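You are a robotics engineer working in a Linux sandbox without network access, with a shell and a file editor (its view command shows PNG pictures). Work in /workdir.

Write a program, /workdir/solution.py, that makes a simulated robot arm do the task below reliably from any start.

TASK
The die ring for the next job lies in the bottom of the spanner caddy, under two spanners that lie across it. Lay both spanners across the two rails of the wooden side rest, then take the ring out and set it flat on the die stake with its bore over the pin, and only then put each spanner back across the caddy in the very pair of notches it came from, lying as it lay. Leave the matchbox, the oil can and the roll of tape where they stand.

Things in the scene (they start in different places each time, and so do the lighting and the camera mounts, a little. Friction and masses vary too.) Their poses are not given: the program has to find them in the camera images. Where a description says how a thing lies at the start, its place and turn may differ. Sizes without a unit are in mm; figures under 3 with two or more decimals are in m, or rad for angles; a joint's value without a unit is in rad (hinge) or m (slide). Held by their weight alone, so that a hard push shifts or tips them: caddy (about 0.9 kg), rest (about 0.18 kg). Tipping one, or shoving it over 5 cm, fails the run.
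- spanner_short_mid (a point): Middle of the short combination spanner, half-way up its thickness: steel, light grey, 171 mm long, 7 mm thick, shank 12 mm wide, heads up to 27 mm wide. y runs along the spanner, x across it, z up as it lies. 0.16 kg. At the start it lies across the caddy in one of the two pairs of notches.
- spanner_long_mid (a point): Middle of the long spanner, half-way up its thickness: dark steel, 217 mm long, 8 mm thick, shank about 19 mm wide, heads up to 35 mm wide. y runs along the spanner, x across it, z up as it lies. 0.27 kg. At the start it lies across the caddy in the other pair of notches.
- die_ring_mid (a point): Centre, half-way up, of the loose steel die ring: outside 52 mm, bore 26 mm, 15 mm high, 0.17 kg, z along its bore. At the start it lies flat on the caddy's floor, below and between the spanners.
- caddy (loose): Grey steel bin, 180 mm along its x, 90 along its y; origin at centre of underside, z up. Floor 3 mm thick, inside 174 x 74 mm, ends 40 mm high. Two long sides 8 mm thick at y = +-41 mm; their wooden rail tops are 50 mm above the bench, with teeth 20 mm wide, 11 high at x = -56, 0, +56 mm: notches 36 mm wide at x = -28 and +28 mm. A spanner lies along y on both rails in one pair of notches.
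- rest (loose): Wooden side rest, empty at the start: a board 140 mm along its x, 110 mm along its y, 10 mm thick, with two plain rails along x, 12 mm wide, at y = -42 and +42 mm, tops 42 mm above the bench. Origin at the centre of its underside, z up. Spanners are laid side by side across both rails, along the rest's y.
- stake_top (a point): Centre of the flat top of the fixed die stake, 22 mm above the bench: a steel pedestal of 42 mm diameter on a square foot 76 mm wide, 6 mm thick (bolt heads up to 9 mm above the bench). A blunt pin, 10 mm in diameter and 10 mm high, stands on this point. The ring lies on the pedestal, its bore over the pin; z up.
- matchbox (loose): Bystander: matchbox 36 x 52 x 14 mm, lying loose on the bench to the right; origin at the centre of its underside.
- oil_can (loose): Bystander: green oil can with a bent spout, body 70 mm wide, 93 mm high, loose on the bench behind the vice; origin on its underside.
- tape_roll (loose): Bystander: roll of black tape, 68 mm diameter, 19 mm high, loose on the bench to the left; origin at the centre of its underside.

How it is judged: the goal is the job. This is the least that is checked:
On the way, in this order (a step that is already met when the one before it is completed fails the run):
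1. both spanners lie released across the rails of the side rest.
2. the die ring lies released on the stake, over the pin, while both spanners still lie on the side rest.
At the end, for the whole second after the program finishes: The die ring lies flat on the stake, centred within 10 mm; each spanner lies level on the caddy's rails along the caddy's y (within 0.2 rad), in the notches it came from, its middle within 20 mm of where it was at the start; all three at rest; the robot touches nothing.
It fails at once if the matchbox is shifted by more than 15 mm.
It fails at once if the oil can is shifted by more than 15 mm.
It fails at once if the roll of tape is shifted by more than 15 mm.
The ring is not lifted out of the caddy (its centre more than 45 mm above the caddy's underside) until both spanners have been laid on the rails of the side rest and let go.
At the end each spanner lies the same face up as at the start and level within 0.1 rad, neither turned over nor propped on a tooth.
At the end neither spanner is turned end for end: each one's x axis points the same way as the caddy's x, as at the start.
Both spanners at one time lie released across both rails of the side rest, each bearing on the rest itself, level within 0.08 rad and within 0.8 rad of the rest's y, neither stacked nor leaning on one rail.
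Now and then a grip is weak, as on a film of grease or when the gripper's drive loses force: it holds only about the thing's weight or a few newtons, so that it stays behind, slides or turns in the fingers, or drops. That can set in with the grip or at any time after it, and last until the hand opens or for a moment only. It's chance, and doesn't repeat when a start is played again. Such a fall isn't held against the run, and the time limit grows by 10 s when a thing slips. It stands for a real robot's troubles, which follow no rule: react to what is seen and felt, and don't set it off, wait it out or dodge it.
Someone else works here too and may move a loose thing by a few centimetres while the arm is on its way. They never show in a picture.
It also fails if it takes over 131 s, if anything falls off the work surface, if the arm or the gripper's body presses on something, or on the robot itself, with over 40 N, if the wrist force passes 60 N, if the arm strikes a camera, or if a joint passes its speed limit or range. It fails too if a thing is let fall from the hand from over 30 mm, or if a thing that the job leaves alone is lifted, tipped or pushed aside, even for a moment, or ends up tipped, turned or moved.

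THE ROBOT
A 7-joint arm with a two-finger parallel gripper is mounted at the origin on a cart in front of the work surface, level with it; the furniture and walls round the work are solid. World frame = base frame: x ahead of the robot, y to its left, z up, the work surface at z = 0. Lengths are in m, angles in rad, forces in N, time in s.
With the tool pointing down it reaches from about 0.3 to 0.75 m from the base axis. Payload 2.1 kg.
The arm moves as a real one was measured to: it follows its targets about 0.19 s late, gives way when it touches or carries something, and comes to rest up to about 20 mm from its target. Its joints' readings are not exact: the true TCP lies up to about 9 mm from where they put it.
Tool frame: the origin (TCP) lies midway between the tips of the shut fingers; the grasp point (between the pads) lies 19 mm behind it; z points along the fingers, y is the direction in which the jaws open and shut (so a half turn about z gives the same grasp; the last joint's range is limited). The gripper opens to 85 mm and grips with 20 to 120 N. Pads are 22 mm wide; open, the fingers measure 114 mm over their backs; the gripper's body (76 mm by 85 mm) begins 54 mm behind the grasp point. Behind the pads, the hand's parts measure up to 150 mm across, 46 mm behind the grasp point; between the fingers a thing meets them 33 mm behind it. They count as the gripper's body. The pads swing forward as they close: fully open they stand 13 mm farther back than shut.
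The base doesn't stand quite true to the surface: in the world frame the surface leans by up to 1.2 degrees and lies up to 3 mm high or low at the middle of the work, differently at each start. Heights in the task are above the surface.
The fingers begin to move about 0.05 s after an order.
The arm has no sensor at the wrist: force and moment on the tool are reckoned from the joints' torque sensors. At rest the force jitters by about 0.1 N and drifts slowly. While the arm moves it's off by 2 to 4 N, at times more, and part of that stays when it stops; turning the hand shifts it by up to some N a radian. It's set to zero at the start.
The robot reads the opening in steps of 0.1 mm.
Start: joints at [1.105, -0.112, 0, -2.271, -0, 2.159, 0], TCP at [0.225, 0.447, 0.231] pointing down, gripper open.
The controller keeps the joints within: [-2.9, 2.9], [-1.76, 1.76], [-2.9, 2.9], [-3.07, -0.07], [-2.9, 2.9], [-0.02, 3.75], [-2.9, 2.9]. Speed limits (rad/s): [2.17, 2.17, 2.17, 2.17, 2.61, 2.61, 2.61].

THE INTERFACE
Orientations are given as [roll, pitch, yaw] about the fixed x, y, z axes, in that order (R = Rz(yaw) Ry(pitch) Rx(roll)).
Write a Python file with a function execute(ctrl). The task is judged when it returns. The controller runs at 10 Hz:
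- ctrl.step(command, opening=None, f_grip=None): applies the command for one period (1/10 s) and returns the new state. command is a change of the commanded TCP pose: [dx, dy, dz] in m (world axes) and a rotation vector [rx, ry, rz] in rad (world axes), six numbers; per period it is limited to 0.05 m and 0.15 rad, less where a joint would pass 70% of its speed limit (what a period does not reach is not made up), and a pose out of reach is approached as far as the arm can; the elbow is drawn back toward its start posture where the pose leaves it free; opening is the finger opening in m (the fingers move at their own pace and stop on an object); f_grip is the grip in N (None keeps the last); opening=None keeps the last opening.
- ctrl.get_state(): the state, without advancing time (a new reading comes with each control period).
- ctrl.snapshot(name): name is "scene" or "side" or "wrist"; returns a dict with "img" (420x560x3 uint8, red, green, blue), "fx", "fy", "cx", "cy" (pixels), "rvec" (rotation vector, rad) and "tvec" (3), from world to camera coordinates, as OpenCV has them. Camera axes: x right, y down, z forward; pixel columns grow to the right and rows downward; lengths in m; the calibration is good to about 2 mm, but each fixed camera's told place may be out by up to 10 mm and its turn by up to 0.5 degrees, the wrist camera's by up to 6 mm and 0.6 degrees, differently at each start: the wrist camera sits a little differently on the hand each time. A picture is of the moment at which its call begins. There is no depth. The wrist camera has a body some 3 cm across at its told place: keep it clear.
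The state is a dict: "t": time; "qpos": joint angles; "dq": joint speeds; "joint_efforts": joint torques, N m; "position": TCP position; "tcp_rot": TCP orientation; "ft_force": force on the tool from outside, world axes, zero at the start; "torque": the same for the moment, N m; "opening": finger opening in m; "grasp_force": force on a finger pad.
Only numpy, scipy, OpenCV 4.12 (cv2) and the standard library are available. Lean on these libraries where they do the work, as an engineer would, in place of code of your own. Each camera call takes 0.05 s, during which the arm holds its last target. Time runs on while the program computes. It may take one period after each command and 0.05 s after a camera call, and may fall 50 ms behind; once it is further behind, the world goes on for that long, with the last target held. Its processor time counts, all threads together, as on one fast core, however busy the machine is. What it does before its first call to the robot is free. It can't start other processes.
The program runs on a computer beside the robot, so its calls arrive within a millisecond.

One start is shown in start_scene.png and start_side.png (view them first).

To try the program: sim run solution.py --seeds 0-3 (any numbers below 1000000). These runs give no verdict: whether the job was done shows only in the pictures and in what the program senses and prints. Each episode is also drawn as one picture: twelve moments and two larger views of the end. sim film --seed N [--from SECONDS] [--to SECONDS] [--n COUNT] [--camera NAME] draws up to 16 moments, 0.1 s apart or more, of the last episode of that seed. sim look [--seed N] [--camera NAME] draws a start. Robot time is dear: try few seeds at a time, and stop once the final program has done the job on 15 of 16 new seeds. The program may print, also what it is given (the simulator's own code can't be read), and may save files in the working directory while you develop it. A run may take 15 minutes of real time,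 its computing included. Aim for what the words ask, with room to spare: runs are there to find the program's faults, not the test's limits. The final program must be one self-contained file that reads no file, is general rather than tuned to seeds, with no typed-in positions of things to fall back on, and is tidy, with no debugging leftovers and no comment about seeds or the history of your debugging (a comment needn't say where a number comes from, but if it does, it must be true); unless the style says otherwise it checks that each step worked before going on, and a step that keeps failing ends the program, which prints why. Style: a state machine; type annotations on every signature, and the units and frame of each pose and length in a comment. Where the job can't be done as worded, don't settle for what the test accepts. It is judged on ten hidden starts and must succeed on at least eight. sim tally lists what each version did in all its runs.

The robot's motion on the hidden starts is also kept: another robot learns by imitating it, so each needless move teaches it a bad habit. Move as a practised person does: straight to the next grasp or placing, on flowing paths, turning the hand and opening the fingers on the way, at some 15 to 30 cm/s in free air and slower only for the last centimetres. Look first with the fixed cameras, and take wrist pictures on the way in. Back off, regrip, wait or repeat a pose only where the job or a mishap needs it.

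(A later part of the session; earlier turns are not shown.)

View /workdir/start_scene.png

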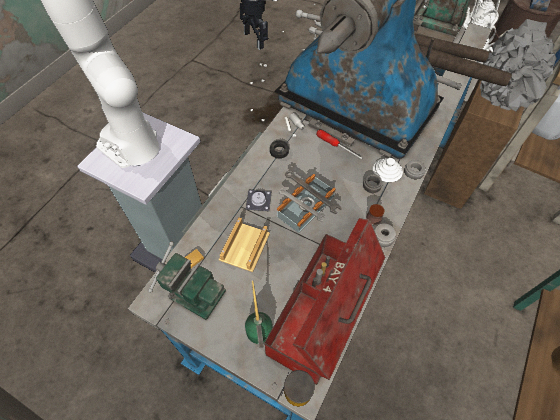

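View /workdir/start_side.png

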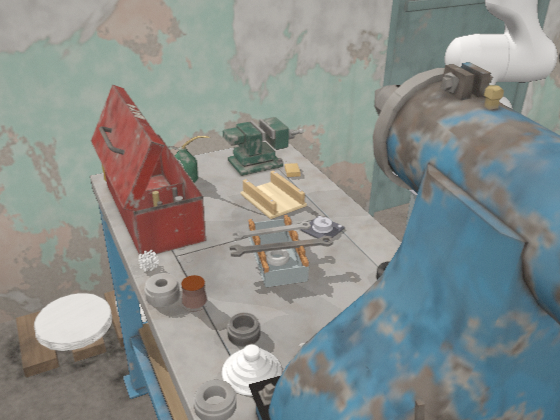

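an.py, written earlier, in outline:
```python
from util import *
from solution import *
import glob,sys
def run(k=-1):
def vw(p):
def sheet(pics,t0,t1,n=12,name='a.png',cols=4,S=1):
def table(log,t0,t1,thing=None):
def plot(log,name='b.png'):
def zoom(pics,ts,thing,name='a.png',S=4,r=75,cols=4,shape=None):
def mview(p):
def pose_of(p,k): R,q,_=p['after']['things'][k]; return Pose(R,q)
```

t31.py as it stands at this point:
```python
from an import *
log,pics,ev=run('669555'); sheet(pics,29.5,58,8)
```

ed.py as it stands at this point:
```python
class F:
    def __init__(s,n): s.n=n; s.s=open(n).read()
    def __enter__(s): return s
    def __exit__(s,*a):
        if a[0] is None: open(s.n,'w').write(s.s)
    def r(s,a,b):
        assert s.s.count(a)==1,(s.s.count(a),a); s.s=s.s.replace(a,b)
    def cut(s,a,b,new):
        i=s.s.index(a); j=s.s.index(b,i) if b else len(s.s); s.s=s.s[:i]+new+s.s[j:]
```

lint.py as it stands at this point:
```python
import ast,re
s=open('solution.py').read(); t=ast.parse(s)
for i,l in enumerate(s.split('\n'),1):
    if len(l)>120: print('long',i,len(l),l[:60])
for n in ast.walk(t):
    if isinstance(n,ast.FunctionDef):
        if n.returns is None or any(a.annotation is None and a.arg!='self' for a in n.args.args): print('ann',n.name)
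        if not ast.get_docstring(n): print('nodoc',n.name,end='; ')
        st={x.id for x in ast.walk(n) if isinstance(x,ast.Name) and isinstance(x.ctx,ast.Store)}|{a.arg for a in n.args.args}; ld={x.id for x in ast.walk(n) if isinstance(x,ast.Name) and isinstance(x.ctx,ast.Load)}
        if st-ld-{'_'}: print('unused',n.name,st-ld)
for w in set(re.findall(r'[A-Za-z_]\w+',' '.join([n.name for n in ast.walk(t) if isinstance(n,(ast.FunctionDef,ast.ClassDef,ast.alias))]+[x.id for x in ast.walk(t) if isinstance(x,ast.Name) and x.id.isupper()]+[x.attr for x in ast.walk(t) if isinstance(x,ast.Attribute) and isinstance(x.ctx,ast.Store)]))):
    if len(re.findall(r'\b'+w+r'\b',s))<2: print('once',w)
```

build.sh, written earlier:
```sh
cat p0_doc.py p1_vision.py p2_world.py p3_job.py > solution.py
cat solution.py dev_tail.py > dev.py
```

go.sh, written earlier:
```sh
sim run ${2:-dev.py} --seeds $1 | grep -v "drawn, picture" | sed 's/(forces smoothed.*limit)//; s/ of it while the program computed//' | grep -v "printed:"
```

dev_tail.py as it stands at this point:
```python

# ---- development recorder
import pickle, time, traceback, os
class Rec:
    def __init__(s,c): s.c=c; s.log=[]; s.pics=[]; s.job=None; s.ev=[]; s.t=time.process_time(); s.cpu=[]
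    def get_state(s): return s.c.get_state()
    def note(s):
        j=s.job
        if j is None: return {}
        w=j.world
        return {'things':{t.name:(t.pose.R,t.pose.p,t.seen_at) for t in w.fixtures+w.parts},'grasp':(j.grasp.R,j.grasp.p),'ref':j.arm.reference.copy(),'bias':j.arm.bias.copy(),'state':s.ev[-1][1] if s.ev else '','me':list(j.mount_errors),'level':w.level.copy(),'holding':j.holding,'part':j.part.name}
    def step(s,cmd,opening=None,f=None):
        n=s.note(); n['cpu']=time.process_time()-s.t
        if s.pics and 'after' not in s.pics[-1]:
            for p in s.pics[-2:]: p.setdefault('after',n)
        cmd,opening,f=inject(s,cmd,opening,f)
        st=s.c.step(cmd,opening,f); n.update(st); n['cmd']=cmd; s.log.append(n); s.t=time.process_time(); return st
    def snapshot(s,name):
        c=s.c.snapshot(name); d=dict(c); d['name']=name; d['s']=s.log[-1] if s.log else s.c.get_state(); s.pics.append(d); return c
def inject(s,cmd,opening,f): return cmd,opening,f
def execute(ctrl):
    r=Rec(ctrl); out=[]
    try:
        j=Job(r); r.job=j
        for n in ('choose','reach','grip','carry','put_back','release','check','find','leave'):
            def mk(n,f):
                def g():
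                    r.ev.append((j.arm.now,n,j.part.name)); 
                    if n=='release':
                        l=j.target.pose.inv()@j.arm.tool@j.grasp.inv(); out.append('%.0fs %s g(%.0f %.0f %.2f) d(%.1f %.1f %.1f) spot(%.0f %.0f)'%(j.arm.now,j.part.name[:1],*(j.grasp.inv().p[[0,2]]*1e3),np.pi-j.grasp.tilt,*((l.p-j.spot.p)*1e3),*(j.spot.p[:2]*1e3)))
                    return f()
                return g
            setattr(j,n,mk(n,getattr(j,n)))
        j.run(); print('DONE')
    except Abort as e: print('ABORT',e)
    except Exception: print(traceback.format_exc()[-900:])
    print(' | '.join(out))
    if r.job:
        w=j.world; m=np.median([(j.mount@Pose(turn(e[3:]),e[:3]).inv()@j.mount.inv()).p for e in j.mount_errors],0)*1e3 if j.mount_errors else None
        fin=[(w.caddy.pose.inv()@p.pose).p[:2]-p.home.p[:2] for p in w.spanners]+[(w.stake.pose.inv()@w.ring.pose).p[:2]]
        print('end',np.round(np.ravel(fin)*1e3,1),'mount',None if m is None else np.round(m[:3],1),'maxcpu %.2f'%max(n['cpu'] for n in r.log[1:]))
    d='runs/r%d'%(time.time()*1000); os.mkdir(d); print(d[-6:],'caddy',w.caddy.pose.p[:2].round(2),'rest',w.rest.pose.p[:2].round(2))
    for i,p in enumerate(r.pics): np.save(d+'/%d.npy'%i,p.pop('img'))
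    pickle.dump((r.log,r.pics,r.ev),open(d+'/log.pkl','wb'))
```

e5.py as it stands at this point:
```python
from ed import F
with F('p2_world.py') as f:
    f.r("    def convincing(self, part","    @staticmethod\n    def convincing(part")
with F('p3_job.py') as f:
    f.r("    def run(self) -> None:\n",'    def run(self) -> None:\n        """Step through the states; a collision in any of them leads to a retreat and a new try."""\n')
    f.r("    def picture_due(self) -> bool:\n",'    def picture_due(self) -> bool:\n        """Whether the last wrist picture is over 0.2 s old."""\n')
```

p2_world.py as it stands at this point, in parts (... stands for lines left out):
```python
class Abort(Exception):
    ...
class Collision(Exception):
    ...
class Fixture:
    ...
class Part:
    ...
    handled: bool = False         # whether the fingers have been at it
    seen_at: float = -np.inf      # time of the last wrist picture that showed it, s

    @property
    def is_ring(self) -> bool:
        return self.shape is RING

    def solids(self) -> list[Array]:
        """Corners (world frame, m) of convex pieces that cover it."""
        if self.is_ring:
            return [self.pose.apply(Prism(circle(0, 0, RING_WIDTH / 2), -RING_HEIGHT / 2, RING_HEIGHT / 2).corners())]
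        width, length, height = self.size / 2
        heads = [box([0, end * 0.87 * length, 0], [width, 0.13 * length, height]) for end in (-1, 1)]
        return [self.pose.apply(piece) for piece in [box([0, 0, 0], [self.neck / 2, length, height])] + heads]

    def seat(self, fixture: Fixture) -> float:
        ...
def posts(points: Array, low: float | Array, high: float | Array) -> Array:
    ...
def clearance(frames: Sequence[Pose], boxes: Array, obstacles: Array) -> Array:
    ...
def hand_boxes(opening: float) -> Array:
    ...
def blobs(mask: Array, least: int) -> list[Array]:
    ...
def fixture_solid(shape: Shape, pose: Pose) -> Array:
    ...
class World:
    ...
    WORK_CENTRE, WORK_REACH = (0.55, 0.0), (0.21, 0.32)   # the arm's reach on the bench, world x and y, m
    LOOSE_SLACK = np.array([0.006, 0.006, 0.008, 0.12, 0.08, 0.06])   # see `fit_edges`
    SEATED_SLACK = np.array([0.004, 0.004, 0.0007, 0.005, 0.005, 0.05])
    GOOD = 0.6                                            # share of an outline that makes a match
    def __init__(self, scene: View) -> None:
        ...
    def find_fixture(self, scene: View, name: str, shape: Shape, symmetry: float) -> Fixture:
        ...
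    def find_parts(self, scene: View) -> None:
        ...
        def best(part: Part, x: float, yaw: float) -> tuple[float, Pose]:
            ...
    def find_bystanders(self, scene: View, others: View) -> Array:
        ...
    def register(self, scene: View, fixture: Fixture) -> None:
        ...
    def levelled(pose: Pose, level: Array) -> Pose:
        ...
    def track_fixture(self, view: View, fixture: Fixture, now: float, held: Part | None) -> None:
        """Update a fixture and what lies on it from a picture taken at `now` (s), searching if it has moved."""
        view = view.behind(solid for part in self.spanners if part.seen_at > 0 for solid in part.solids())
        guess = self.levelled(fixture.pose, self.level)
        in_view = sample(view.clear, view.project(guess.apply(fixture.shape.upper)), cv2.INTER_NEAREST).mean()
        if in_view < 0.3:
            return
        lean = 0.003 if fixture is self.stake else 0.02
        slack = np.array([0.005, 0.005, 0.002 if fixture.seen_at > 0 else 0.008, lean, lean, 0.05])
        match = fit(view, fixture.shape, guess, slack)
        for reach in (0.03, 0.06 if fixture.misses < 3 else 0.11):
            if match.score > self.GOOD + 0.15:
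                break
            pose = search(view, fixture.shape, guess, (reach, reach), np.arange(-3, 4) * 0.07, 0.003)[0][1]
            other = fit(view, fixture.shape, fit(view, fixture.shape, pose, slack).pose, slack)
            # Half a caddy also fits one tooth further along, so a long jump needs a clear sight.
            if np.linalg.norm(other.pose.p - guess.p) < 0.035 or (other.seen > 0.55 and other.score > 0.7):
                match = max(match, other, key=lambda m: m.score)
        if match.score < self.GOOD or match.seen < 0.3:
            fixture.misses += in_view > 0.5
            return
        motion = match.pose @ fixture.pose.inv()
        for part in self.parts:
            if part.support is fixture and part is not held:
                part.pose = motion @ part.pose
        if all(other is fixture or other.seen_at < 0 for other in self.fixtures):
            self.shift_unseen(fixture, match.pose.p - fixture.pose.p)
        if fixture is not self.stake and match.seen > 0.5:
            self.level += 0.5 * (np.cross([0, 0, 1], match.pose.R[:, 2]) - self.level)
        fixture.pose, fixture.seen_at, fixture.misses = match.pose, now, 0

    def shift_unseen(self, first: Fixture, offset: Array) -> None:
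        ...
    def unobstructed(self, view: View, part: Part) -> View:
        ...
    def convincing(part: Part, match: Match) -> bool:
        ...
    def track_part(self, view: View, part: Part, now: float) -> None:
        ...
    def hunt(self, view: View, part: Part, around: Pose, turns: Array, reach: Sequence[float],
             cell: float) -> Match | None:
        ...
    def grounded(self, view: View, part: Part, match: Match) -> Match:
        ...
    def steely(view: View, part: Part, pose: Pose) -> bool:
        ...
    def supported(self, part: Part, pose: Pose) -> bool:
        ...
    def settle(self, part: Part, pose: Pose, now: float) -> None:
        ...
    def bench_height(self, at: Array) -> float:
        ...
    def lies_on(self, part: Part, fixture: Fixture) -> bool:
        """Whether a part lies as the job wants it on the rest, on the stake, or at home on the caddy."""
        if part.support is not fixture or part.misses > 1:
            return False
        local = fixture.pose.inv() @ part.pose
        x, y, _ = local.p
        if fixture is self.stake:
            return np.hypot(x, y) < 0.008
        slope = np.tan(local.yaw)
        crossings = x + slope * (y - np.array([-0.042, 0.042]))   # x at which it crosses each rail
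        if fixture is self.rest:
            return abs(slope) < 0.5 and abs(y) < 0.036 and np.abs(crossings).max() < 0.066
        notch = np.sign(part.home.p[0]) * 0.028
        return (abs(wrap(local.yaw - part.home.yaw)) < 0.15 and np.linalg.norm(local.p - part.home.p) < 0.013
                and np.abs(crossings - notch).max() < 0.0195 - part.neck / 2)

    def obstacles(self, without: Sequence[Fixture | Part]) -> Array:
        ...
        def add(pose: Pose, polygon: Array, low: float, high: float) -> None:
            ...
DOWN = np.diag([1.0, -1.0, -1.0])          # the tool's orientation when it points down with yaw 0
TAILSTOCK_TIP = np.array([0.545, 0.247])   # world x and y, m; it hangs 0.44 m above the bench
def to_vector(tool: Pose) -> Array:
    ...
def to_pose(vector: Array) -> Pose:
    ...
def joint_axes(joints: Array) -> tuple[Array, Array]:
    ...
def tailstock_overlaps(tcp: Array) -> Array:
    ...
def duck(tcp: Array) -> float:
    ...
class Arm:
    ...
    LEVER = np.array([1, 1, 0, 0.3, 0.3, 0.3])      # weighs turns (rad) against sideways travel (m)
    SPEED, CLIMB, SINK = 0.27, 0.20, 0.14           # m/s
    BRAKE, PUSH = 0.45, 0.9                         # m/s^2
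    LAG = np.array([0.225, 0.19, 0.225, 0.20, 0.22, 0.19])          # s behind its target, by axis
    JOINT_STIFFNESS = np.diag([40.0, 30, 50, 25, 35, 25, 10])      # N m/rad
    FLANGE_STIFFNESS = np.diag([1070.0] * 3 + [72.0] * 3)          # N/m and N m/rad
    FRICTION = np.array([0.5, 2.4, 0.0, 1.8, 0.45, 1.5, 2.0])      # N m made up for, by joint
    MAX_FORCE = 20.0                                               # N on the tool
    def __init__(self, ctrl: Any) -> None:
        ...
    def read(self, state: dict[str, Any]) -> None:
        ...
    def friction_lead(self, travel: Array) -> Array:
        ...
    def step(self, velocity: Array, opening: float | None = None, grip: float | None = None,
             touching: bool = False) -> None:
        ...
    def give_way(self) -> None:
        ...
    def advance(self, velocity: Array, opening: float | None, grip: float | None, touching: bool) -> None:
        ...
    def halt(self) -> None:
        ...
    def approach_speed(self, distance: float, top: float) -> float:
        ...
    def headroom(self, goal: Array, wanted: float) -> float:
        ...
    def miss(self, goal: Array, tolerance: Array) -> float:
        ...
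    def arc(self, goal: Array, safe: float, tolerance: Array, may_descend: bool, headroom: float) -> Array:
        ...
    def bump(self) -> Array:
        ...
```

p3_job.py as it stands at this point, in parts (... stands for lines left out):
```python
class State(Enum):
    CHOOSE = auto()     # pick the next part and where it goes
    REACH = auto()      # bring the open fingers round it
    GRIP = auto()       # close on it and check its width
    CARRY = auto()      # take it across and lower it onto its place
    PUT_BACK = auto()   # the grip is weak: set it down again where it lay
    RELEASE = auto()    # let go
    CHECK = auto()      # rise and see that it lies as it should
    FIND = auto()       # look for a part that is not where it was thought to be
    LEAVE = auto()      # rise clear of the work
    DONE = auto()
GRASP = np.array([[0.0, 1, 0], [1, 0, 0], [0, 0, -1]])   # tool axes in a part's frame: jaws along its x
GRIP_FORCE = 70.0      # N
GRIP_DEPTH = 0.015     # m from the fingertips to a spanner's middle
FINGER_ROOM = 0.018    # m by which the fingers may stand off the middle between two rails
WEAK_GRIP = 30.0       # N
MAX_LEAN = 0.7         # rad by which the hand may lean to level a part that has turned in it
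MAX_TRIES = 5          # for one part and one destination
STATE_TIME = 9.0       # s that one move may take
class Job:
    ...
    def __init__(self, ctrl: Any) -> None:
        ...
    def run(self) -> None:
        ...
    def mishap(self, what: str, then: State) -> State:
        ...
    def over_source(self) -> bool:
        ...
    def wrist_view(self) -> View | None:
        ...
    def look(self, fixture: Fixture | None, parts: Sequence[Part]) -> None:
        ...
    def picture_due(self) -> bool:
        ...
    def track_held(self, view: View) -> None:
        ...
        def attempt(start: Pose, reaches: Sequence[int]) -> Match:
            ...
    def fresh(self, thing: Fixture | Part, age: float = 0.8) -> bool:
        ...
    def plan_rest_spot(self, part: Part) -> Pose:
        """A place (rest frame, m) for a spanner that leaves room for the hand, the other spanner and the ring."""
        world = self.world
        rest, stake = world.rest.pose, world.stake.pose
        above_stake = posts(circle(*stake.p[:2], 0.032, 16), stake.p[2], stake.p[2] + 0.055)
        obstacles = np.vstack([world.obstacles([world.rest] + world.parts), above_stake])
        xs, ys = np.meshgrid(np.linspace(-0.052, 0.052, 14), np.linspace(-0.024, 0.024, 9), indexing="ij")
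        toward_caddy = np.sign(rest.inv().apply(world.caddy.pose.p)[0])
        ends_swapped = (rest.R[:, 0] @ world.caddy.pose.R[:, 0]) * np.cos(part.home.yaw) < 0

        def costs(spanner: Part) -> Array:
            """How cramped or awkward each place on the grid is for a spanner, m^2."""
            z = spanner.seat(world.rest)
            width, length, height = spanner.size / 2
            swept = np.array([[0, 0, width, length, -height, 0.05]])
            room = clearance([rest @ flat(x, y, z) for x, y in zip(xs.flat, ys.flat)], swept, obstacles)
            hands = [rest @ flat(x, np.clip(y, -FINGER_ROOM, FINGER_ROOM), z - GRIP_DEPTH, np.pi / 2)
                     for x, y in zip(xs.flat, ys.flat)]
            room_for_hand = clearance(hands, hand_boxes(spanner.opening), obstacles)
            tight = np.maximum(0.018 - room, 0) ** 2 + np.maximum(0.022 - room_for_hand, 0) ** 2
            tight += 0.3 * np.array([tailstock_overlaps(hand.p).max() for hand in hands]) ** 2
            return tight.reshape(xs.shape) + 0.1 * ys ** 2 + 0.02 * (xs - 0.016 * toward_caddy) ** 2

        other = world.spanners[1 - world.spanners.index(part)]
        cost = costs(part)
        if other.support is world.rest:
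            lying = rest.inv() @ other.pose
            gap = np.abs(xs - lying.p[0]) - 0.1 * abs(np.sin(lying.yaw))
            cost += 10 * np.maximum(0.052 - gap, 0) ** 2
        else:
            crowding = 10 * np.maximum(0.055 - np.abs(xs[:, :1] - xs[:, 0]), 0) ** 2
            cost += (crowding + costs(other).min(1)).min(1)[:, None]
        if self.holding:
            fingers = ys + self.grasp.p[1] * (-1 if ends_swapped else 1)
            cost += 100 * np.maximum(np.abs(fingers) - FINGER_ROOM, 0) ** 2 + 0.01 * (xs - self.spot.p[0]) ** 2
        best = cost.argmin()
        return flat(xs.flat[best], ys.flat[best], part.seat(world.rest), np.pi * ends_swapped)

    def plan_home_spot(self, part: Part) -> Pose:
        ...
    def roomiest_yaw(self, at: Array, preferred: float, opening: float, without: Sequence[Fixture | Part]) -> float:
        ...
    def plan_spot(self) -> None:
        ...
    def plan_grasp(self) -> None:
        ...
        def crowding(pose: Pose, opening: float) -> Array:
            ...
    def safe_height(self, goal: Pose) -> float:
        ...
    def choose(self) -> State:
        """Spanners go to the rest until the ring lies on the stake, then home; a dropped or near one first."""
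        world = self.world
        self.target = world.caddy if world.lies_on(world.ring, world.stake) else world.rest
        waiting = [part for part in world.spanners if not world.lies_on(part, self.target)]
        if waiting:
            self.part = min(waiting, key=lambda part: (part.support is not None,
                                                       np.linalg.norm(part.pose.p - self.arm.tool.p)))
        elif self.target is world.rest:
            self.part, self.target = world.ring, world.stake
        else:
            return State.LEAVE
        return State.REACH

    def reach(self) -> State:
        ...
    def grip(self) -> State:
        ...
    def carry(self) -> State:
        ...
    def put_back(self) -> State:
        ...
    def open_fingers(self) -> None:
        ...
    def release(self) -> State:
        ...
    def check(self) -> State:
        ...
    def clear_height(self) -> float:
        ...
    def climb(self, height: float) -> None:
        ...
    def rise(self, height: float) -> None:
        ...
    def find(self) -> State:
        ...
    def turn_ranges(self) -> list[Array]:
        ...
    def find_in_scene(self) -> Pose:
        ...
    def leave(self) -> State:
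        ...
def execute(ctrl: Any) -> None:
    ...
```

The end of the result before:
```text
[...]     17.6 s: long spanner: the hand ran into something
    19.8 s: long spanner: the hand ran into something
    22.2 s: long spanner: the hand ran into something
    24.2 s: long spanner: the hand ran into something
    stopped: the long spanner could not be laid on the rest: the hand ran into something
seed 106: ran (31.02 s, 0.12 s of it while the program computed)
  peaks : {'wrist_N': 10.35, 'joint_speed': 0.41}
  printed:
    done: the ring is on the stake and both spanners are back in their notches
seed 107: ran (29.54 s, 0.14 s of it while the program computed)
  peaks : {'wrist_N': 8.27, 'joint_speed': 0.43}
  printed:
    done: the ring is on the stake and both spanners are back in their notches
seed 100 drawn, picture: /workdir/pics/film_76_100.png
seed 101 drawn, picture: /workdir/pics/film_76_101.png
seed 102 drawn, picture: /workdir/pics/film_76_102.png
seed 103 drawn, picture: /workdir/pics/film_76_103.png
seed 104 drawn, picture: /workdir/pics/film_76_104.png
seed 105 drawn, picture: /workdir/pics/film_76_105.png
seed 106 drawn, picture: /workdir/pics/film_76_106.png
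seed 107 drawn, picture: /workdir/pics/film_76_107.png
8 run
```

```bash
cd /workdir && sim film --seed 105 --from 12.5 --to 16 --n 8 --camera side; sim film --seed 105 --from 12.5 --to 16 --n 8 --camera scene
```

View /workdir/pics/film_76_105.png

```text
picture: /workdir/pics/part_4_105.png
picture: /workdir/pics/part_5_105.png
```

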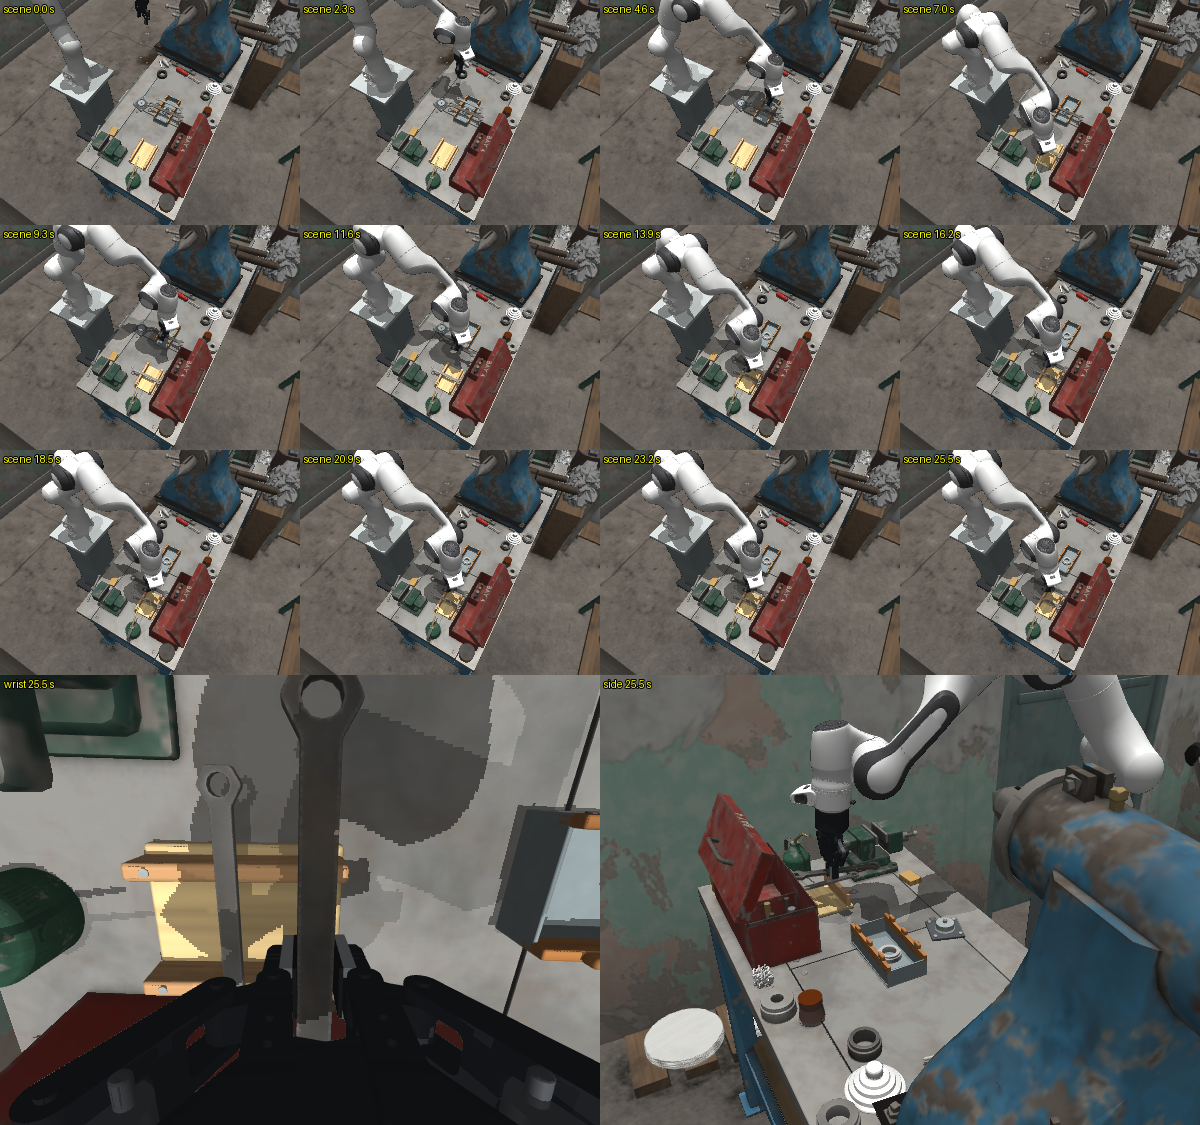

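```bash
cd /workdir && sed -i "s/'level':w.level.copy(),/'level':w.level.copy(),'so':w.scene_offset.copy(),'spot':j.spot.p,/" dev_tail.py && sh build.sh && sh go.sh 105 | cut -c1-300 && cat > t31.py <<'E'
from an import *
log,pics,ev=run(-1)
w=World(View([p for p in pics if p['name']=='scene'][0])); tb=w.bystanders[w.bystanders[:,3]==TOOLBOX_TOP]; print('scene rest',w.rest.pose.p,w.rest.pose.yaw,'toolbox minx',tb[:,0].min(),[(round(y,2),tb[abs(tb[:,1]-y)<.02,0].min().round(3)) for y in (-.1,-.15,-.2,-.25) if (abs(tb[:,1]-y)<.02).any()])
for n in log[40:160:8]: print('%.1f'%n['t'],n['state'],n['things']['rest'][1].round(3),'so',n['so'].round(3),'spot',n['spot'].round(3),'g',n['grasp'][1].round(3))
table(log,12.4,14.8,'long spanner')
E
python3 t31.py
```

```text
seed 105: ran (31.52 s, 0.23 s)
  peaks : {'wrist_N': 16.24, 'joint_speed': 0.44}; upsets: ['rest was moved 29 mm at 5.4 s']
    DONE
    7s s g(0 -15 0.00) d(-2.5 2.2 2.4) spot(4 -18) | 13s l g(-12 -15 0.00) d(-0.3 -8.8 1.7) spot(-52 -24) | 19s r g(-3 -5 0.00) d(-3.1 0.2 -1.4) spot(0 0) | 24s l g(-13 -13 0.00) d(2.4 -2.0 0.6) spot(29 2) | 29s s g(-4 -13 0.00) d(0.2 -0.0 -0.8) spot(-28 -1)
    end [ 3.  -1.3  0.7  1.6 -3.   0.9] mount [-0.5 -6.3  0.4] maxcpu 0.11
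    807864 caddy [0.63 0.03] rest [ 0.67 -0.25]
1 run
scene rest [ 0.6319 -0.2673  0.    ] -1.5430285878693106 toolbox minx 0.7353489987872123 [(-0.1, np.float64(0.736)), (-0.15, np.float64(0.737)), (-0.2, np.float64(0.736)), (-0.25, np.float64(0.736))]
5.1 carry [ 0.651 -0.275  0.006] so [ 0.019 -0.008  0.006] spot [-0.052  0.     0.046] g [-0.    -0.    -0.015]
6.3 carry [ 0.672 -0.253  0.007] so [ 0.021 -0.005  0.007] spot [ 0.004 -0.018  0.046] g [-0.    -0.    -0.015]
7.2 release [ 0.668 -0.253  0.005] so [ 0.021 -0.005  0.007] spot [ 0.004 -0.018  0.046] g [-0.    -0.    -0.015]
8.1 reach [ 0.669 -0.252  0.006] so [ 0.021 -0.005  0.007] spot [-0.052 -0.024  0.046] g [ 0.     0.012 -0.015]
9.1 reach [ 0.669 -0.252  0.006] so [ 0.021 -0.005  0.007] spot [-0.052 -0.024  0.046] g [ 0.     0.012 -0.015]
9.9 grip [ 0.669 -0.252  0.006] so [ 0.021 -0.005  0.007] spot [-0.052 -0.024  0.046] g [ 0.     0.012 -0.015]
10.9 carry [ 0.669 -0.252  0.006] so [ 0.021 -0.005  0.007] spot [-0.052 -0.024  0.046] g [ 0.     0.013 -0.015]
11.9 carry [ 0.678 -0.254  0.007] so [ 0.029 -0.007  0.007] spot [-0.052 -0.024  0.046] g [ 0.     0.013 -0.015]
12.8 release [ 0.678 -0.254  0.007] so [ 0.029 -0.007  0.007] spot [-0.052 -0.024  0.046] g [ 0.     0.012 -0.015]
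13.7 reach [ 0.672 -0.253  0.008] so [ 0.029 -0.007  0.007] spot [-0.052 -0.024  0.046] g [ 0.     0.    -0.008]
14.7 reach [ 0.672 -0.253  0.008] so [ 0.029 -0.007  0.007] spot [-0.052 -0.024  0.046] g [ 0.     0.    -0.008]
15.6 reach [ 0.672 -0.253  0.008] so [ 0.029 -0.007  0.007] spot [-0.052 -0.024  0.046] g [ 0.     0.    -0.008]
16.5 carry [ 0.672 -0.253  0.008] so [ 0.029 -0.007  0.007] spot [0.   0.   0.03] g [ 0.     0.003 -0.005]
17.5 carry [ 0.672 -0.253  0.008] so [ 0.029 -0.007  0.007] spot [0.   0.   0.03] g [-0.     0.003 -0.005]
18.5 carry [ 0.672 -0.253  0.008] so [ 0.029 -0.007  0.007] spot [0.   0.   0.03] g [-0.     0.003 -0.005]
12.47 carry [ 652.1 -203.1   39.1] [ 9.2  0.6 -4.3] [-11.2  -3.4   0.9] 16.0 68 [ 639.4 -204.9   77.5] 0.5
12.57 carry [ 652.1 -203.    38.1] [ 9.2  0.5 -3.2] [-12.1  -3.2   2.9] 16.0 69 [ 639.4 -204.9   77.5] 0.6
12.68 carry [ 652.2 -203.    38. ] [ 9.1  0.5 -3.2] [-12.7  -3.    3. ] 16.0 69 [ 639.4 -204.9   77.5] 0.8
12.78 relea [ 655.2 -203.5   38.2] [-3.   0.5 -0.1] [ 0.1 -3.5 -0.9] 22.0 0 [ 639.9 -203.5   53.2] 0.8
12.88 relea [ 671.  -202.7   43. ] [-18.8  -0.2  -4.9] [ 2.  -2.3 -0. ] 36.8 0 [ 639.9 -203.5   53.2] 0.9
12.97 check [ 677.6 -200.    46.3] [-25.5  -3.    0.8] [ 1.3 -2.8 -0.2] 44.0 0 [ 639.9 -203.5   53.2] 1.0
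13.07 check [ 677.8 -198.9   49.3] [-25.6  -4.1  15.8] [ 1.5 -2.7 -2.8] 44.0 0 [ 639.9 -203.5   53.2] 1.1
13.18 check [ 674.  -198.4   56.6] [-21.8  -4.6  26.4] [ 0.5 -1.  -2.8] 44.0 0 [ 639.9 -203.5   53.2] 1.2
13.32 reach [ 668.8 -198.9   78. ] [-17.5   4.9  17.2] [ 2.  -3.1 -1. ] 44.0 0 [ 638.  -205.    52.3] 0.1
13.43 reach [ 666.2 -197.9   91.9] [-17.3  29.1  12.4] [ 2.9 -3.3 -0.5] 49.9 0 [ 638.  -205.    52.3] 0.2
13.57 reach [ 661.9 -183.4  105.2] [-16.1  44.8   0.3] [ 2.4 -2.5  0.4] 71.4 0 [ 638.  -205.    52.3] 0.4
13.68 reach [ 657.7 -163.7  107.6] [-15.3  60.3  -2.1] [ 2.8 -4.8  0.8] 74.0 0 [ 638.  -205.    52.3] 0.5
13.82 reach [ 650.4 -118.3  104.4] [-11.   46.    1.1] [ 2.9 -3.7 -0.3] 74.0 0 [ 638.  -205.    52.3] 0.6
13.93 reach [646.  -88.4 102.1] [-10.2  51.7   3.4] [ 2.6 -3.3 -0.2] 74.0 0 [ 638.  -205.    52.3] 0.8
14.07 reach [639.3 -44.1 101. ] [-5.3 26.6  4.5] [ 3.  -1.2 -0.5] 74.0 0 [ 638.  -205.    52.3] 0.9
14.18 reach [635.3 -22.3 102.1] [-3.4 26.3  3.5] [ 3.3 -1.8  0.5] 74.0 0 [ 638.  -205.    52.3] 1.0
14.32 reach [630.7   0.1 104.5] [-2.9 19.9 -5.2] [ 3.2 -3.  -0.2] 74.0 0 [ 638.  -205.    52.3] 1.1
14.43 reach [628.2  10.3 104.3] [ -3.4  20.8 -13. ] [ 3.1 -4.4 -0.3] 74.0 0 [ 638.  -205.    52.3] 1.2
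14.57 reach [623.9  23.8  97.5] [  1.9  10.2 -22.5] [ 2.  -3.1  1. ] 74.0 0 [ 638.  -205.    52.3] 1.4
14.68 reach [622.7  29.5  90.5] [  3.2   4.7 -34.1] [ 0.6 -1.8  2. ] 74.0 0 [ 638.  -205.    52.3] 1.5
```

```bash
cd /workdir && cat > t34.py <<'E'
from an import *
for d in sorted(glob.glob('runs/r*'))[-14:]:
    log,pics,ev=run(d[-6:]); w=World(View([p for p in pics if p['name']=='scene'][0])); tb=w.bystanders[w.bystanders[:,3]==TOOLBOX_TOP]
    sx=np.median([tb[abs(tb[:,1]-y)<.02,0].min() for y in (-.1,-.15,-.2)]); out=[]
    for p in pics:
        if p['name']!='wrist' or 'after' not in p or not p['after']['me']: continue
        th=p['after']['things']
        if th['caddy'][2]<p['s']['t']-.01 or np.abs(p['s']['dq']).max()>.3: continue
        v=mview(p); r,g,b=cv2.split(v.rgb); m=(r>1.3*g+3)&(g<1.3*b+4)&(v.clear>0); m=cv2.morphologyEx(np.uint8(m),cv2.MORPH_OPEN,np.ones((7,7)))
        if m.sum()<1500: continue
        xy=v.on_plane(np.argwhere(m)[:,::-1].astype(float),th['caddy'][1][2]); xy=xy[(xy[:,1]<-.07)&(xy[:,0]>.68)]
        if len(xy)>1000: out.append(np.percentile(xy[:,0],.5)-th['caddy'][1][0])
    print(d[-6:],'scene box-caddy %.0f'%((sx-w.caddy.pose.p[0])*1e3),'wrist',np.round(np.array(out[:8])*1e3),'rest',w.rest.pose.p[:2].round(3),'box %.3f'%sx)
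log,pics,ev=run(-1); sheet(pics,11.3,13.5,4,S=1)
E
python3 t34.py; sim film --seed 105 --from 12.0 --to 13.1 --n 4 --camera side
```

View /workdir/a.png

```text
339085 scene box-caddy 199 wrist [] rest [ 0.625 -0.021] box 0.744
368042 scene box-caddy 135 wrist [] rest [ 0.621 -0.176] box 0.737
382037 scene box-caddy 192 wrist [] rest [0.515 0.2  ] box 0.735
561420 scene box-caddy 124 wrist [] rest [ 0.639 -0.162] box 0.739
574980 scene box-caddy 132 wrist [] rest [ 0.557 -0.141] box 0.745
635421 scene box-caddy 204 wrist [] rest [0.686 0.127] box 0.737
669555 scene box-caddy 171 wrist [] rest [ 0.617 -0.196] box 0.738
036553 scene box-caddy 166 wrist [] rest [0.66  0.182] box 0.742
045199 scene box-caddy 204 wrist [] rest [0.686 0.127] box 0.737
132966 scene box-caddy 174 wrist [] rest [0.671 0.115] box 0.737
151468 scene box-caddy 184 wrist [] rest [0.677 0.12 ] box 0.741
178306 scene box-caddy 192 wrist [] rest [0.515 0.2  ] box 0.735
179539 scene box-caddy 68 wrist [] rest [ 0.572 -0.124] box 0.735
807864 scene box-caddy 122 wrist [] rest [ 0.632 -0.267] box 0.736
picture: /workdir/pics/part_6_105.png
```

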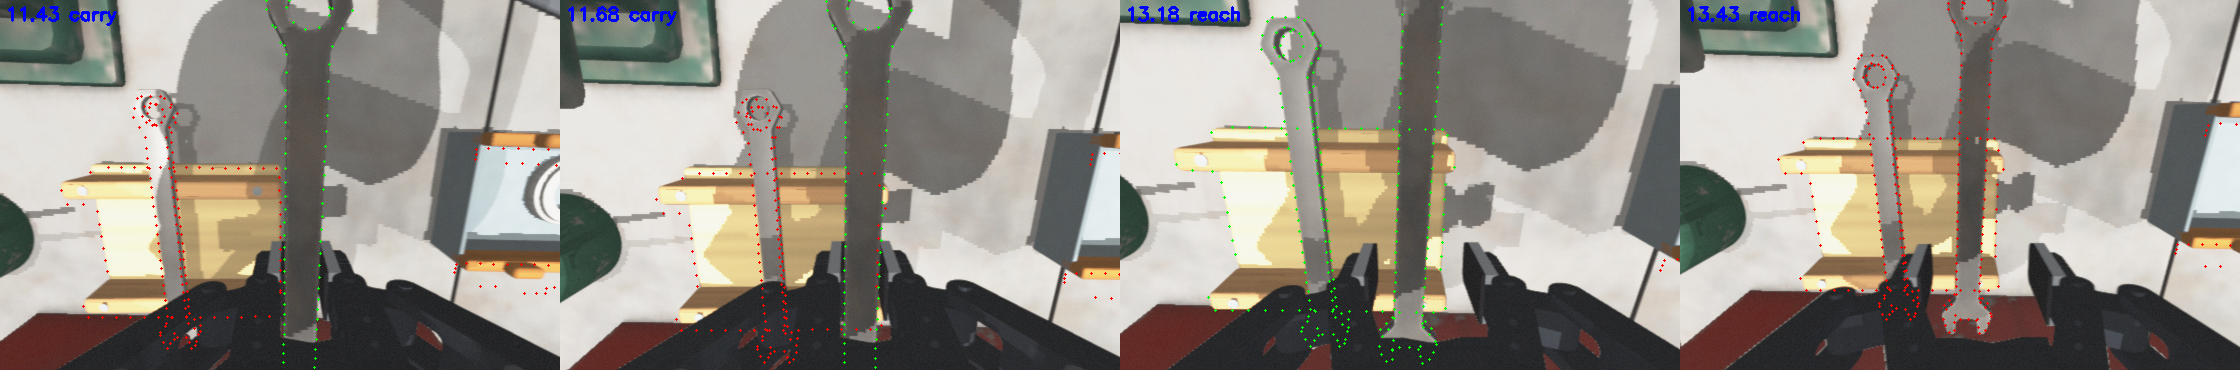

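```bash
cd /workdir && cat > t34.py <<'E'
from an import *
log,pics,ev=run(-1)
for p in pics:
    if p['name']!='wrist' or 'after' not in p or not (5<p['s']['t']<8 or 10<p['s']['t']<13.5): continue
    th=p['after']['things']; v=mview(p); r,g,b=cv2.split(v.rgb); m=(r>1.3*g+3)&(g<1.3*b+4)&(v.clear>0); m=cv2.morphologyEx(np.uint8(m),cv2.MORPH_OPEN,np.ones((7,7)))
    xy=v.on_plane(np.argwhere(m)[:,::-1].astype(float),th['rest'][1][2]); xy=xy[(xy[:,1]<-.07)&(xy[:,0]>.68)]
    v=v.behind(s for q in parts_of(p) for s in q.solids()); g=pose_of(p,'rest'); sl=np.array([.005,.005,.002,.02,.02,.05])
    ps=search(v,REST,g,(.03,.03),np.arange(-3,4)*.07,.003)[0][1]; o=fit(v,REST,fit(v,REST,ps,sl).pose,sl); m=fit(v,REST,g,sl)
    print('%.2f'%p['s']['t'],'box %.3f'%(np.percentile(xy[:,0],.5) if len(xy)>300 else 0),g.p.round(3),th['rest'][2]>=p['s']['t'],np.round([m.across_x,m.across_y,m.seen],2),'|',o.pose.p.round(3),np.round([o.across_x,o.across_y,o.seen],2),'v %.2f'%np.abs(p['s']['dq']).max())
# how long before each release was the target last seen, and how did it change at the check?
for d in sorted(glob.glob('runs/r*'))[-14:]:
    log,pics,ev=run(d[-6:]); s=''
    rel=[t for t,n,p in ev if n=='release']
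    for t,k in zip(rel,['rest','rest','stake','caddy','caddy']):
        a=[n for n in log if n['t']<=t+.01][-1]['things'][k]; b=[n for n in log if n['t']<=t+.9][-1]['things'][k]
        s+=' %s %.1fs %.0f |'%(k[0],t-a[2],np.linalg.norm((a[1]-b[1])[:2])*1e3)
    print(d[-6:],s)
E
python3 t34.py
```

```text
5.12 box 0.000 [ 0.651 -0.275  0.006] False [0.83 0.   0.13] | [ 0.663 -0.275  0.007] [0.96 0.78 0.15] v 0.44
5.38 box 0.000 [ 0.66  -0.274  0.007] True [0.95 0.97 0.34] | [ 0.66  -0.274  0.007] [0.95 0.97 0.34] v 0.41
5.58 box 0.000 [ 0.678 -0.253  0.007] True [0.94 0.94 0.63] | [ 0.678 -0.253  0.007] [0.94 0.94 0.63] v 0.29
5.83 box 0.000 [ 0.675 -0.253  0.007] True [0.87 0.97 0.61] | [ 0.675 -0.253  0.007] [0.83 0.97 0.61] v 0.43
6.03 box 0.000 [ 0.672 -0.253  0.007] True [0.62 0.96 0.53] | [ 0.672 -0.253  0.007] [0.59 0.96 0.53] v 0.33
6.28 box 0.000 [ 0.669 -0.253  0.006] True [0.97 0.96 0.59] | [ 0.669 -0.253  0.006] [0.97 0.96 0.59] v 0.21
6.53 box 0.000 [ 0.668 -0.253  0.005] True [0.83 0.97 0.52] | [ 0.669 -0.253  0.005] [0.83 0.97 0.52] v 0.32
7.47 box 0.000 [ 0.669 -0.252  0.006] True [0.95 0.97 0.51] | [ 0.669 -0.252  0.007] [0.95 0.97 0.51] v 0.21
7.72 box 0.747 [ 0.669 -0.252  0.006] False [0.96 0.91 0.6 ] | [ 0.669 -0.253  0.006] [0.96 0.91 0.6 ] v 0.23
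7.97 box 0.749 [ 0.669 -0.252  0.006] False [0.85 0.98 0.74] | [ 0.671 -0.252  0.007] [0.85 0.98 0.74] v 0.42
10.12 box 0.000 [ 0.669 -0.252  0.006] False [0.94 0.   0.08] | [ 0.696 -0.253  0.007] [0.95 0.   0.09] v 0.00
10.38 box 0.000 [ 0.669 -0.252  0.006] False [0.82 0.   0.11] | [ 0.672 -0.255  0.007] [0.83 0.   0.11] v 0.20
10.62 box 0.767 [ 0.669 -0.252  0.006] False [0.78 0.   0.18] | [ 0.686 -0.255  0.007] [0.96 0.6  0.19] v 0.21
10.88 box 0.766 [ 0.683 -0.255  0.007] True [0.95 0.96 0.31] | [ 0.683 -0.255  0.007] [0.95 0.96 0.31] v 0.47
11.18 box 0.766 [ 0.678 -0.254  0.007] True [0.94 0.82 0.64] | [ 0.678 -0.254  0.007] [0.94 0.82 0.64] v 0.39
11.43 box 0.000 [ 0.678 -0.254  0.007] False [0.5  0.96 0.42] | [ 0.674 -0.254  0.007] [0.5  0.96 0.42] v 0.27
11.68 box 0.000 [ 0.678 -0.254  0.007] False [0.21 0.29 0.34] | [ 0.673 -0.253  0.006] [0.31 0.95 0.36] v 0.11
11.93 box 0.000 [ 0.678 -0.254  0.007] False [0.21 0.26 0.36] | [ 0.672 -0.252  0.007] [0.38 0.96 0.38] v 0.14
13.18 box 0.748 [ 0.672 -0.253  0.008] True [0.64 0.96 0.61] | [ 0.672 -0.253  0.008] [0.64 0.96 0.61] v 0.35
13.43 box 0.747 [ 0.672 -0.253  0.008] False [0.65 0.96 0.61] | [ 0.672 -0.253  0.007] [0.65 0.96 0.61] v 0.27
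339085  r 0.8s 0 | r 0.5s 0 | s 0.3s 0 | c 0.4s 0 | c 0.6s 0 |
368042  r 0.8s 0 | r 0.4s 0 | s 0.6s 1 | c 0.3s 0 | c 0.4s 1 |
382037  r 0.6s 1 | r 0.5s 1 | s 0.4s 0 | c 0.4s 1 | c 0.2s 0 |
561420  r 0.3s 1 | r 0.6s 0 | s 1.3s 1 | c 0.4s 0 | c 0.4s 0 |
574980  r 0.5s 0 | r 0.3s 0 | s 0.7s 0 | c 0.4s 0 | c 0.2s 0 |
635421 
669555  r 0.5s 0 | r 0.4s 1 | s 0.4s 0 |
036553  r 0.5s 0 | r 0.5s 0 | s 0.4s 0 | c 0.4s 0 | c 0.4s 0 |
045199  r 0.2s 0 | r 0.4s 0 | s 0.4s 0 | c 0.4s 0 | c 0.4s 0 |
132966  r 0.5s 0 | r 0.3s 1 | s 0.4s 0 | c 0.4s 0 | c 0.4s 0 |
151468  r 0.5s 1 | r 0.6s 1 | s 0.4s 1 | c 0.4s 0 | c 0.2s 0 |
178306  r 0.3s 0 | r 0.5s 1 | s 0.6s 0 | c 0.6s 0 | c 0.4s 0 |
179539  r 0.7s 0 | r 0.4s 0 | s 0.4s 0 | c 0.3s 0 | c 0.3s 0 |
807864  r 0.4s 1 | r 1.5s 6 | s 0.4s 0 | c 0.2s 0 | c 0.4s 0 |
```

```bash
cd /workdir && cat > t34.py <<'E'
from an import *
sl=np.array([.005,.005,.002,.02,.02,.05])
for d in sorted(glob.glob('runs/r*'))[-24:]:
    log,pics,ev=run(d[-6:]); w=World(View([p for p in pics if p['name']=='scene'][0])); tb=w.bystanders[w.bystanders[:,3]==TOOLBOX_TOP]
    sx=np.median([tb[abs(tb[:,1]-y)<.02,0].min() for y in (-.1,-.15,-.2)]); out=[]
    for p in pics:
        if p['name']!='wrist' or 'after' not in p or not p['after']['me'] or p['s']['t']<5: continue
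        v=mview(p); r,g,b=cv2.split(v.rgb); m=(r>1.3*g+3)&(g<1.3*b+4)&(v.clear>0); m=cv2.morphologyEx(np.uint8(m),cv2.MORPH_OPEN,np.ones((7,7)))
        if m.sum()<800: continue
        c=fit(v,CADDY,fit(v,CADDY,pose_of(p,'caddy'),sl,(12,8)).pose,sl)
        if c.score<.6 or c.seen<.3: continue
        xy=v.on_plane(np.argwhere(m)[:,::-1].astype(float),c.pose.p[2]); xy=xy[(xy[:,1]<-.04)&(xy[:,0]>.68)]
        if len(xy)>500: out.append(np.percentile(xy[:,0],.5)-c.pose.p[0])
    if out: print(d[-6:],'wrist minus scene %.0f'%((np.median(out)-sx+w.caddy.pose.p[0])*1e3),len(out),'box %.3f'%sx, 'caddy',w.caddy.pose.p[:2].round(2))
E
python3 t34.py
```

```text
003722 wrist minus scene 13 6 box 0.737 caddy [ 0.52 -0.04]
377191 wrist minus scene 10 16 box 0.747 caddy [ 0.57 -0.06]
054531 wrist minus scene 14 2 box 0.741 caddy [ 0.56 -0.14]
107891 wrist minus scene 5 3 box 0.747 caddy [ 0.57 -0.06]
368042 wrist minus scene 24 1 box 0.737 caddy [0.6  0.18]
382037 wrist minus scene -4 3 box 0.735 caddy [ 0.54 -0.11]
561420 wrist minus scene 11 7 box 0.739 caddy [0.61 0.05]
669555 wrist minus scene 14 2 box 0.738 caddy [0.57 0.01]
132966 wrist minus scene 4 14 box 0.737 caddy [ 0.56 -0.04]
807864 wrist minus scene 5 1 box 0.736 caddy [0.61 0.04]
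```

```bash
cd /workdir && cat > e6.py <<'E'
from ed import F
with F('p2_world.py') as f:
    f.r('''        if match.score < self.GOOD or match.seen < 0.3:
''','''        followed = fixture.seen_at > 0 and np.linalg.norm(match.pose.p - guess.p) < 0.012 and match.total > 1.25
        if match.seen < 0.3 or not (match.score > self.GOOD or followed):
''')
    f.r("abs(y) < 0.036 and np.abs(crossings).max() < 0.066","abs(y) < part.overhang + 0.007 and np.abs(crossings).max() < 0.066")
    f.r('''    def solids(self) -> list[Array]:
''','''    @property
    def overhang(self) -> float:
        """How far (m) along the rest's y a spanner may be laid off centre and still bear on both rails."""
        return min(0.036, self.size[1] / 2 - 0.056)

    def solids(self) -> list[Array]:
''')
with F('p3_job.py') as f:
    f.r("np.linspace(-0.024, 0.024, 9)","np.linspace(-0.035, 0.035, 11)")
    f.r('''            return tight.reshape(xs.shape) + 0.1 * ys ** 2 + 0.02 * (xs - 0.016 * toward_caddy) ** 2
''','''            awkward = 0.1 * ys ** 2 + 0.02 * (xs - 0.016 * toward_caddy) ** 2 + (np.abs(ys) > spanner.overhang)
            return tight.reshape(xs.shape) + awkward
''')
    f.cut('        """Spanners go to the rest until','        elif self.target is world.rest:\n            self.part, self.target','''        """Spanners go to the rest until the ring lies on the stake, then home."""
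        world = self.world
        self.target = world.caddy if world.lies_on(world.ring, world.stake) else world.rest
        waiting = [part for part in world.spanners if not world.lies_on(part, self.target)]

        def urgency(part: Part) -> tuple[bool, float]:
            """A dropped spanner first; then the nearer (m), or for the rest the shorter (m).

            The long one may need an off-centre grip, which is best planned once the rest has been seen close up.
            """
            distance = np.linalg.norm(part.pose.p - self.arm.tool.p)
            return part.support is None, -(part.size[1] if self.target is world.rest else distance)

        if waiting:
            self.part = max(waiting, key=urgency)
''')
E
python3 e6.py && sh build.sh && python3 lint.py; sh go.sh 105,23,6,25 | cut -c1-330; cat t18.py | tail -12
```

```text
nodoc score; nodoc total; nodoc is_ring; nodoc __init__; nodoc __init__; nodoc __init__; once annotations
once execute
seed 105: ran (31.87 s, 0.27 s)
  peaks : {'wrist_N': 8.01, 'joint_speed': 0.43}; upsets: ['rest was moved 29 mm at 5.5 s']
    DONE
    7s s g(0 -15 0.00) d(-1.0 0.4 0.6) spot(-52 -14) | 13s l g(-17 -15 0.00) d(-0.7 1.1 1.5) spot(4 -35) | 19s r g(-2 -6 0.00) d(-2.4 0.8 -0.2) spot(0 0) | 24s s g(0 -14 0.00) d(0.6 -1.0 -0.5) spot(-28 -1) | 30s l g(-11 -13 0.00) d(-0.0 -1.7 -1.0) spot(29 2)
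    end [ 0.  -0.9 -0.4  0.3 -3.7  0.9] mount [-0.4 -6.3  0.3] maxcpu 0.10
    217770 caddy [0.63 0.03] rest [ 0.67 -0.25]
seed 23: ran (32.78 s, 0.33 s)
  peaks : {'wrist_N': 7.64, 'joint_speed': 0.4}; upsets: ['rest was moved 27 mm at 5.2 s']
    DONE
    7s s g(-2 -14 0.00) d(-0.5 0.3 0.5) spot(-52 -14) | 13s l g(-11 -16 0.00) d(-2.0 0.6 1.1) spot(4 -28) | 20s r g(-4 -5 0.00) d(0.6 -3.9 -0.2) spot(0 0) | 25s s g(-1 -13 0.00) d(1.5 1.9 0.8) spot(-29 -1) | 31s l g(-12 -13 0.00) d(1.4 -0.5 -1.0) spot(29 2)
    end [ 1.2  2.   0.6  1.3 -0.4 -0.4] mount [ 2.2 -1.7 -3.7] maxcpu 0.08
    149297 caddy [0.61 0.18] rest [ 0.65 -0.17]
seed 6: ran (29.89 s, 0.19 s)
  peaks : {'wrist_N': 9.69, 'joint_speed': 0.36}
    DONE
    7s s g(-1 -15 0.00) d(0.0 0.7 0.3) spot(-44 0) | 12s l g(-2 -15 0.00) d(-0.5 -0.1 1.6) spot(12 0) | 18s r g(-0 -5 0.00) d(-1.7 -0.2 0.7) spot(0 0) | 23s l g(-1 -15 0.00) d(0.0 1.6 -1.4) spot(26 -3) | 28s s g(-1 -14 0.00) d(-0.3 1.0 -0.6) spot(-27 -3)
    end [ 0.6  1.3 -0.1  1.8 -0.6  0.6] mount [ 1.  -3.1 -3.8] maxcpu 0.09
    132915 caddy [0.57 0.18] rest [ 0.57 -0.06]
seed 25: ran (29.38 s, 0.23 s)
  peaks : {'wrist_N': 8.19, 'joint_speed': 0.44}
    DONE
    7s s g(-7 -14 0.00) d(-2.9 0.3 2.0) spot(4 7) | 12s l g(-1 -15 0.00) d(-0.4 0.4 0.2) spot(-52 -14) | 17s r g(-3 -5 0.00) d(1.4 2.5 2.9) spot(0 0) | 22s l g(1 -14 0.00) d(3.3 0.6 -0.2) spot(-29 2) | 27s s g(-11 -10 0.00) d(3.4 -2.6 0.4) spot(27 4)
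    end [ 2.4  0.4  3.7 -0.3  2.1  4.8] mount [3.5 2.5 0.3] maxcpu 0.07
    141013 caddy [0.62 0.05] rest [ 0.65 -0.16]
4 run
      o=[];l=[]
      for x in (.46,.5,.54,.58,.62,.66,.70):
        p=np.array([x,y,z]); q=ik(np.array([np.arctan2(y,x),.4,0,-2.1,0,2.5,np.arctan2(y,x)]),to_pose(np.r_[p,duck(p),0,0])); o.append(clr(q)*1e3); l.append(duck(p)*100)
      print('  ',y,np.array(o),np.array(l))
  for r in range(-12,0): print(round(min(clr(n['qpos']) for n in run(r)[0])*1e3),end=' ')
  np.set_printoptions(precision=3)
  log,pics,ev=run(-1); o=[]
  for p in pics:
    a=p['after']
    if p['name']=='wrist' and a['holding'] and a['part'][0]=='l':
      v=mview(p); c=pose_of(p,'long spanner'); m=fit(v,SH['long spanner'],c,np.array([.001,.003,.003,.06,.005,.01])); T=v.told@MOUNT.inv(); d=T.inv()@m.pose; o.append([d.R[2,1],d.p[2]])
  print(np.array(o).T)
```

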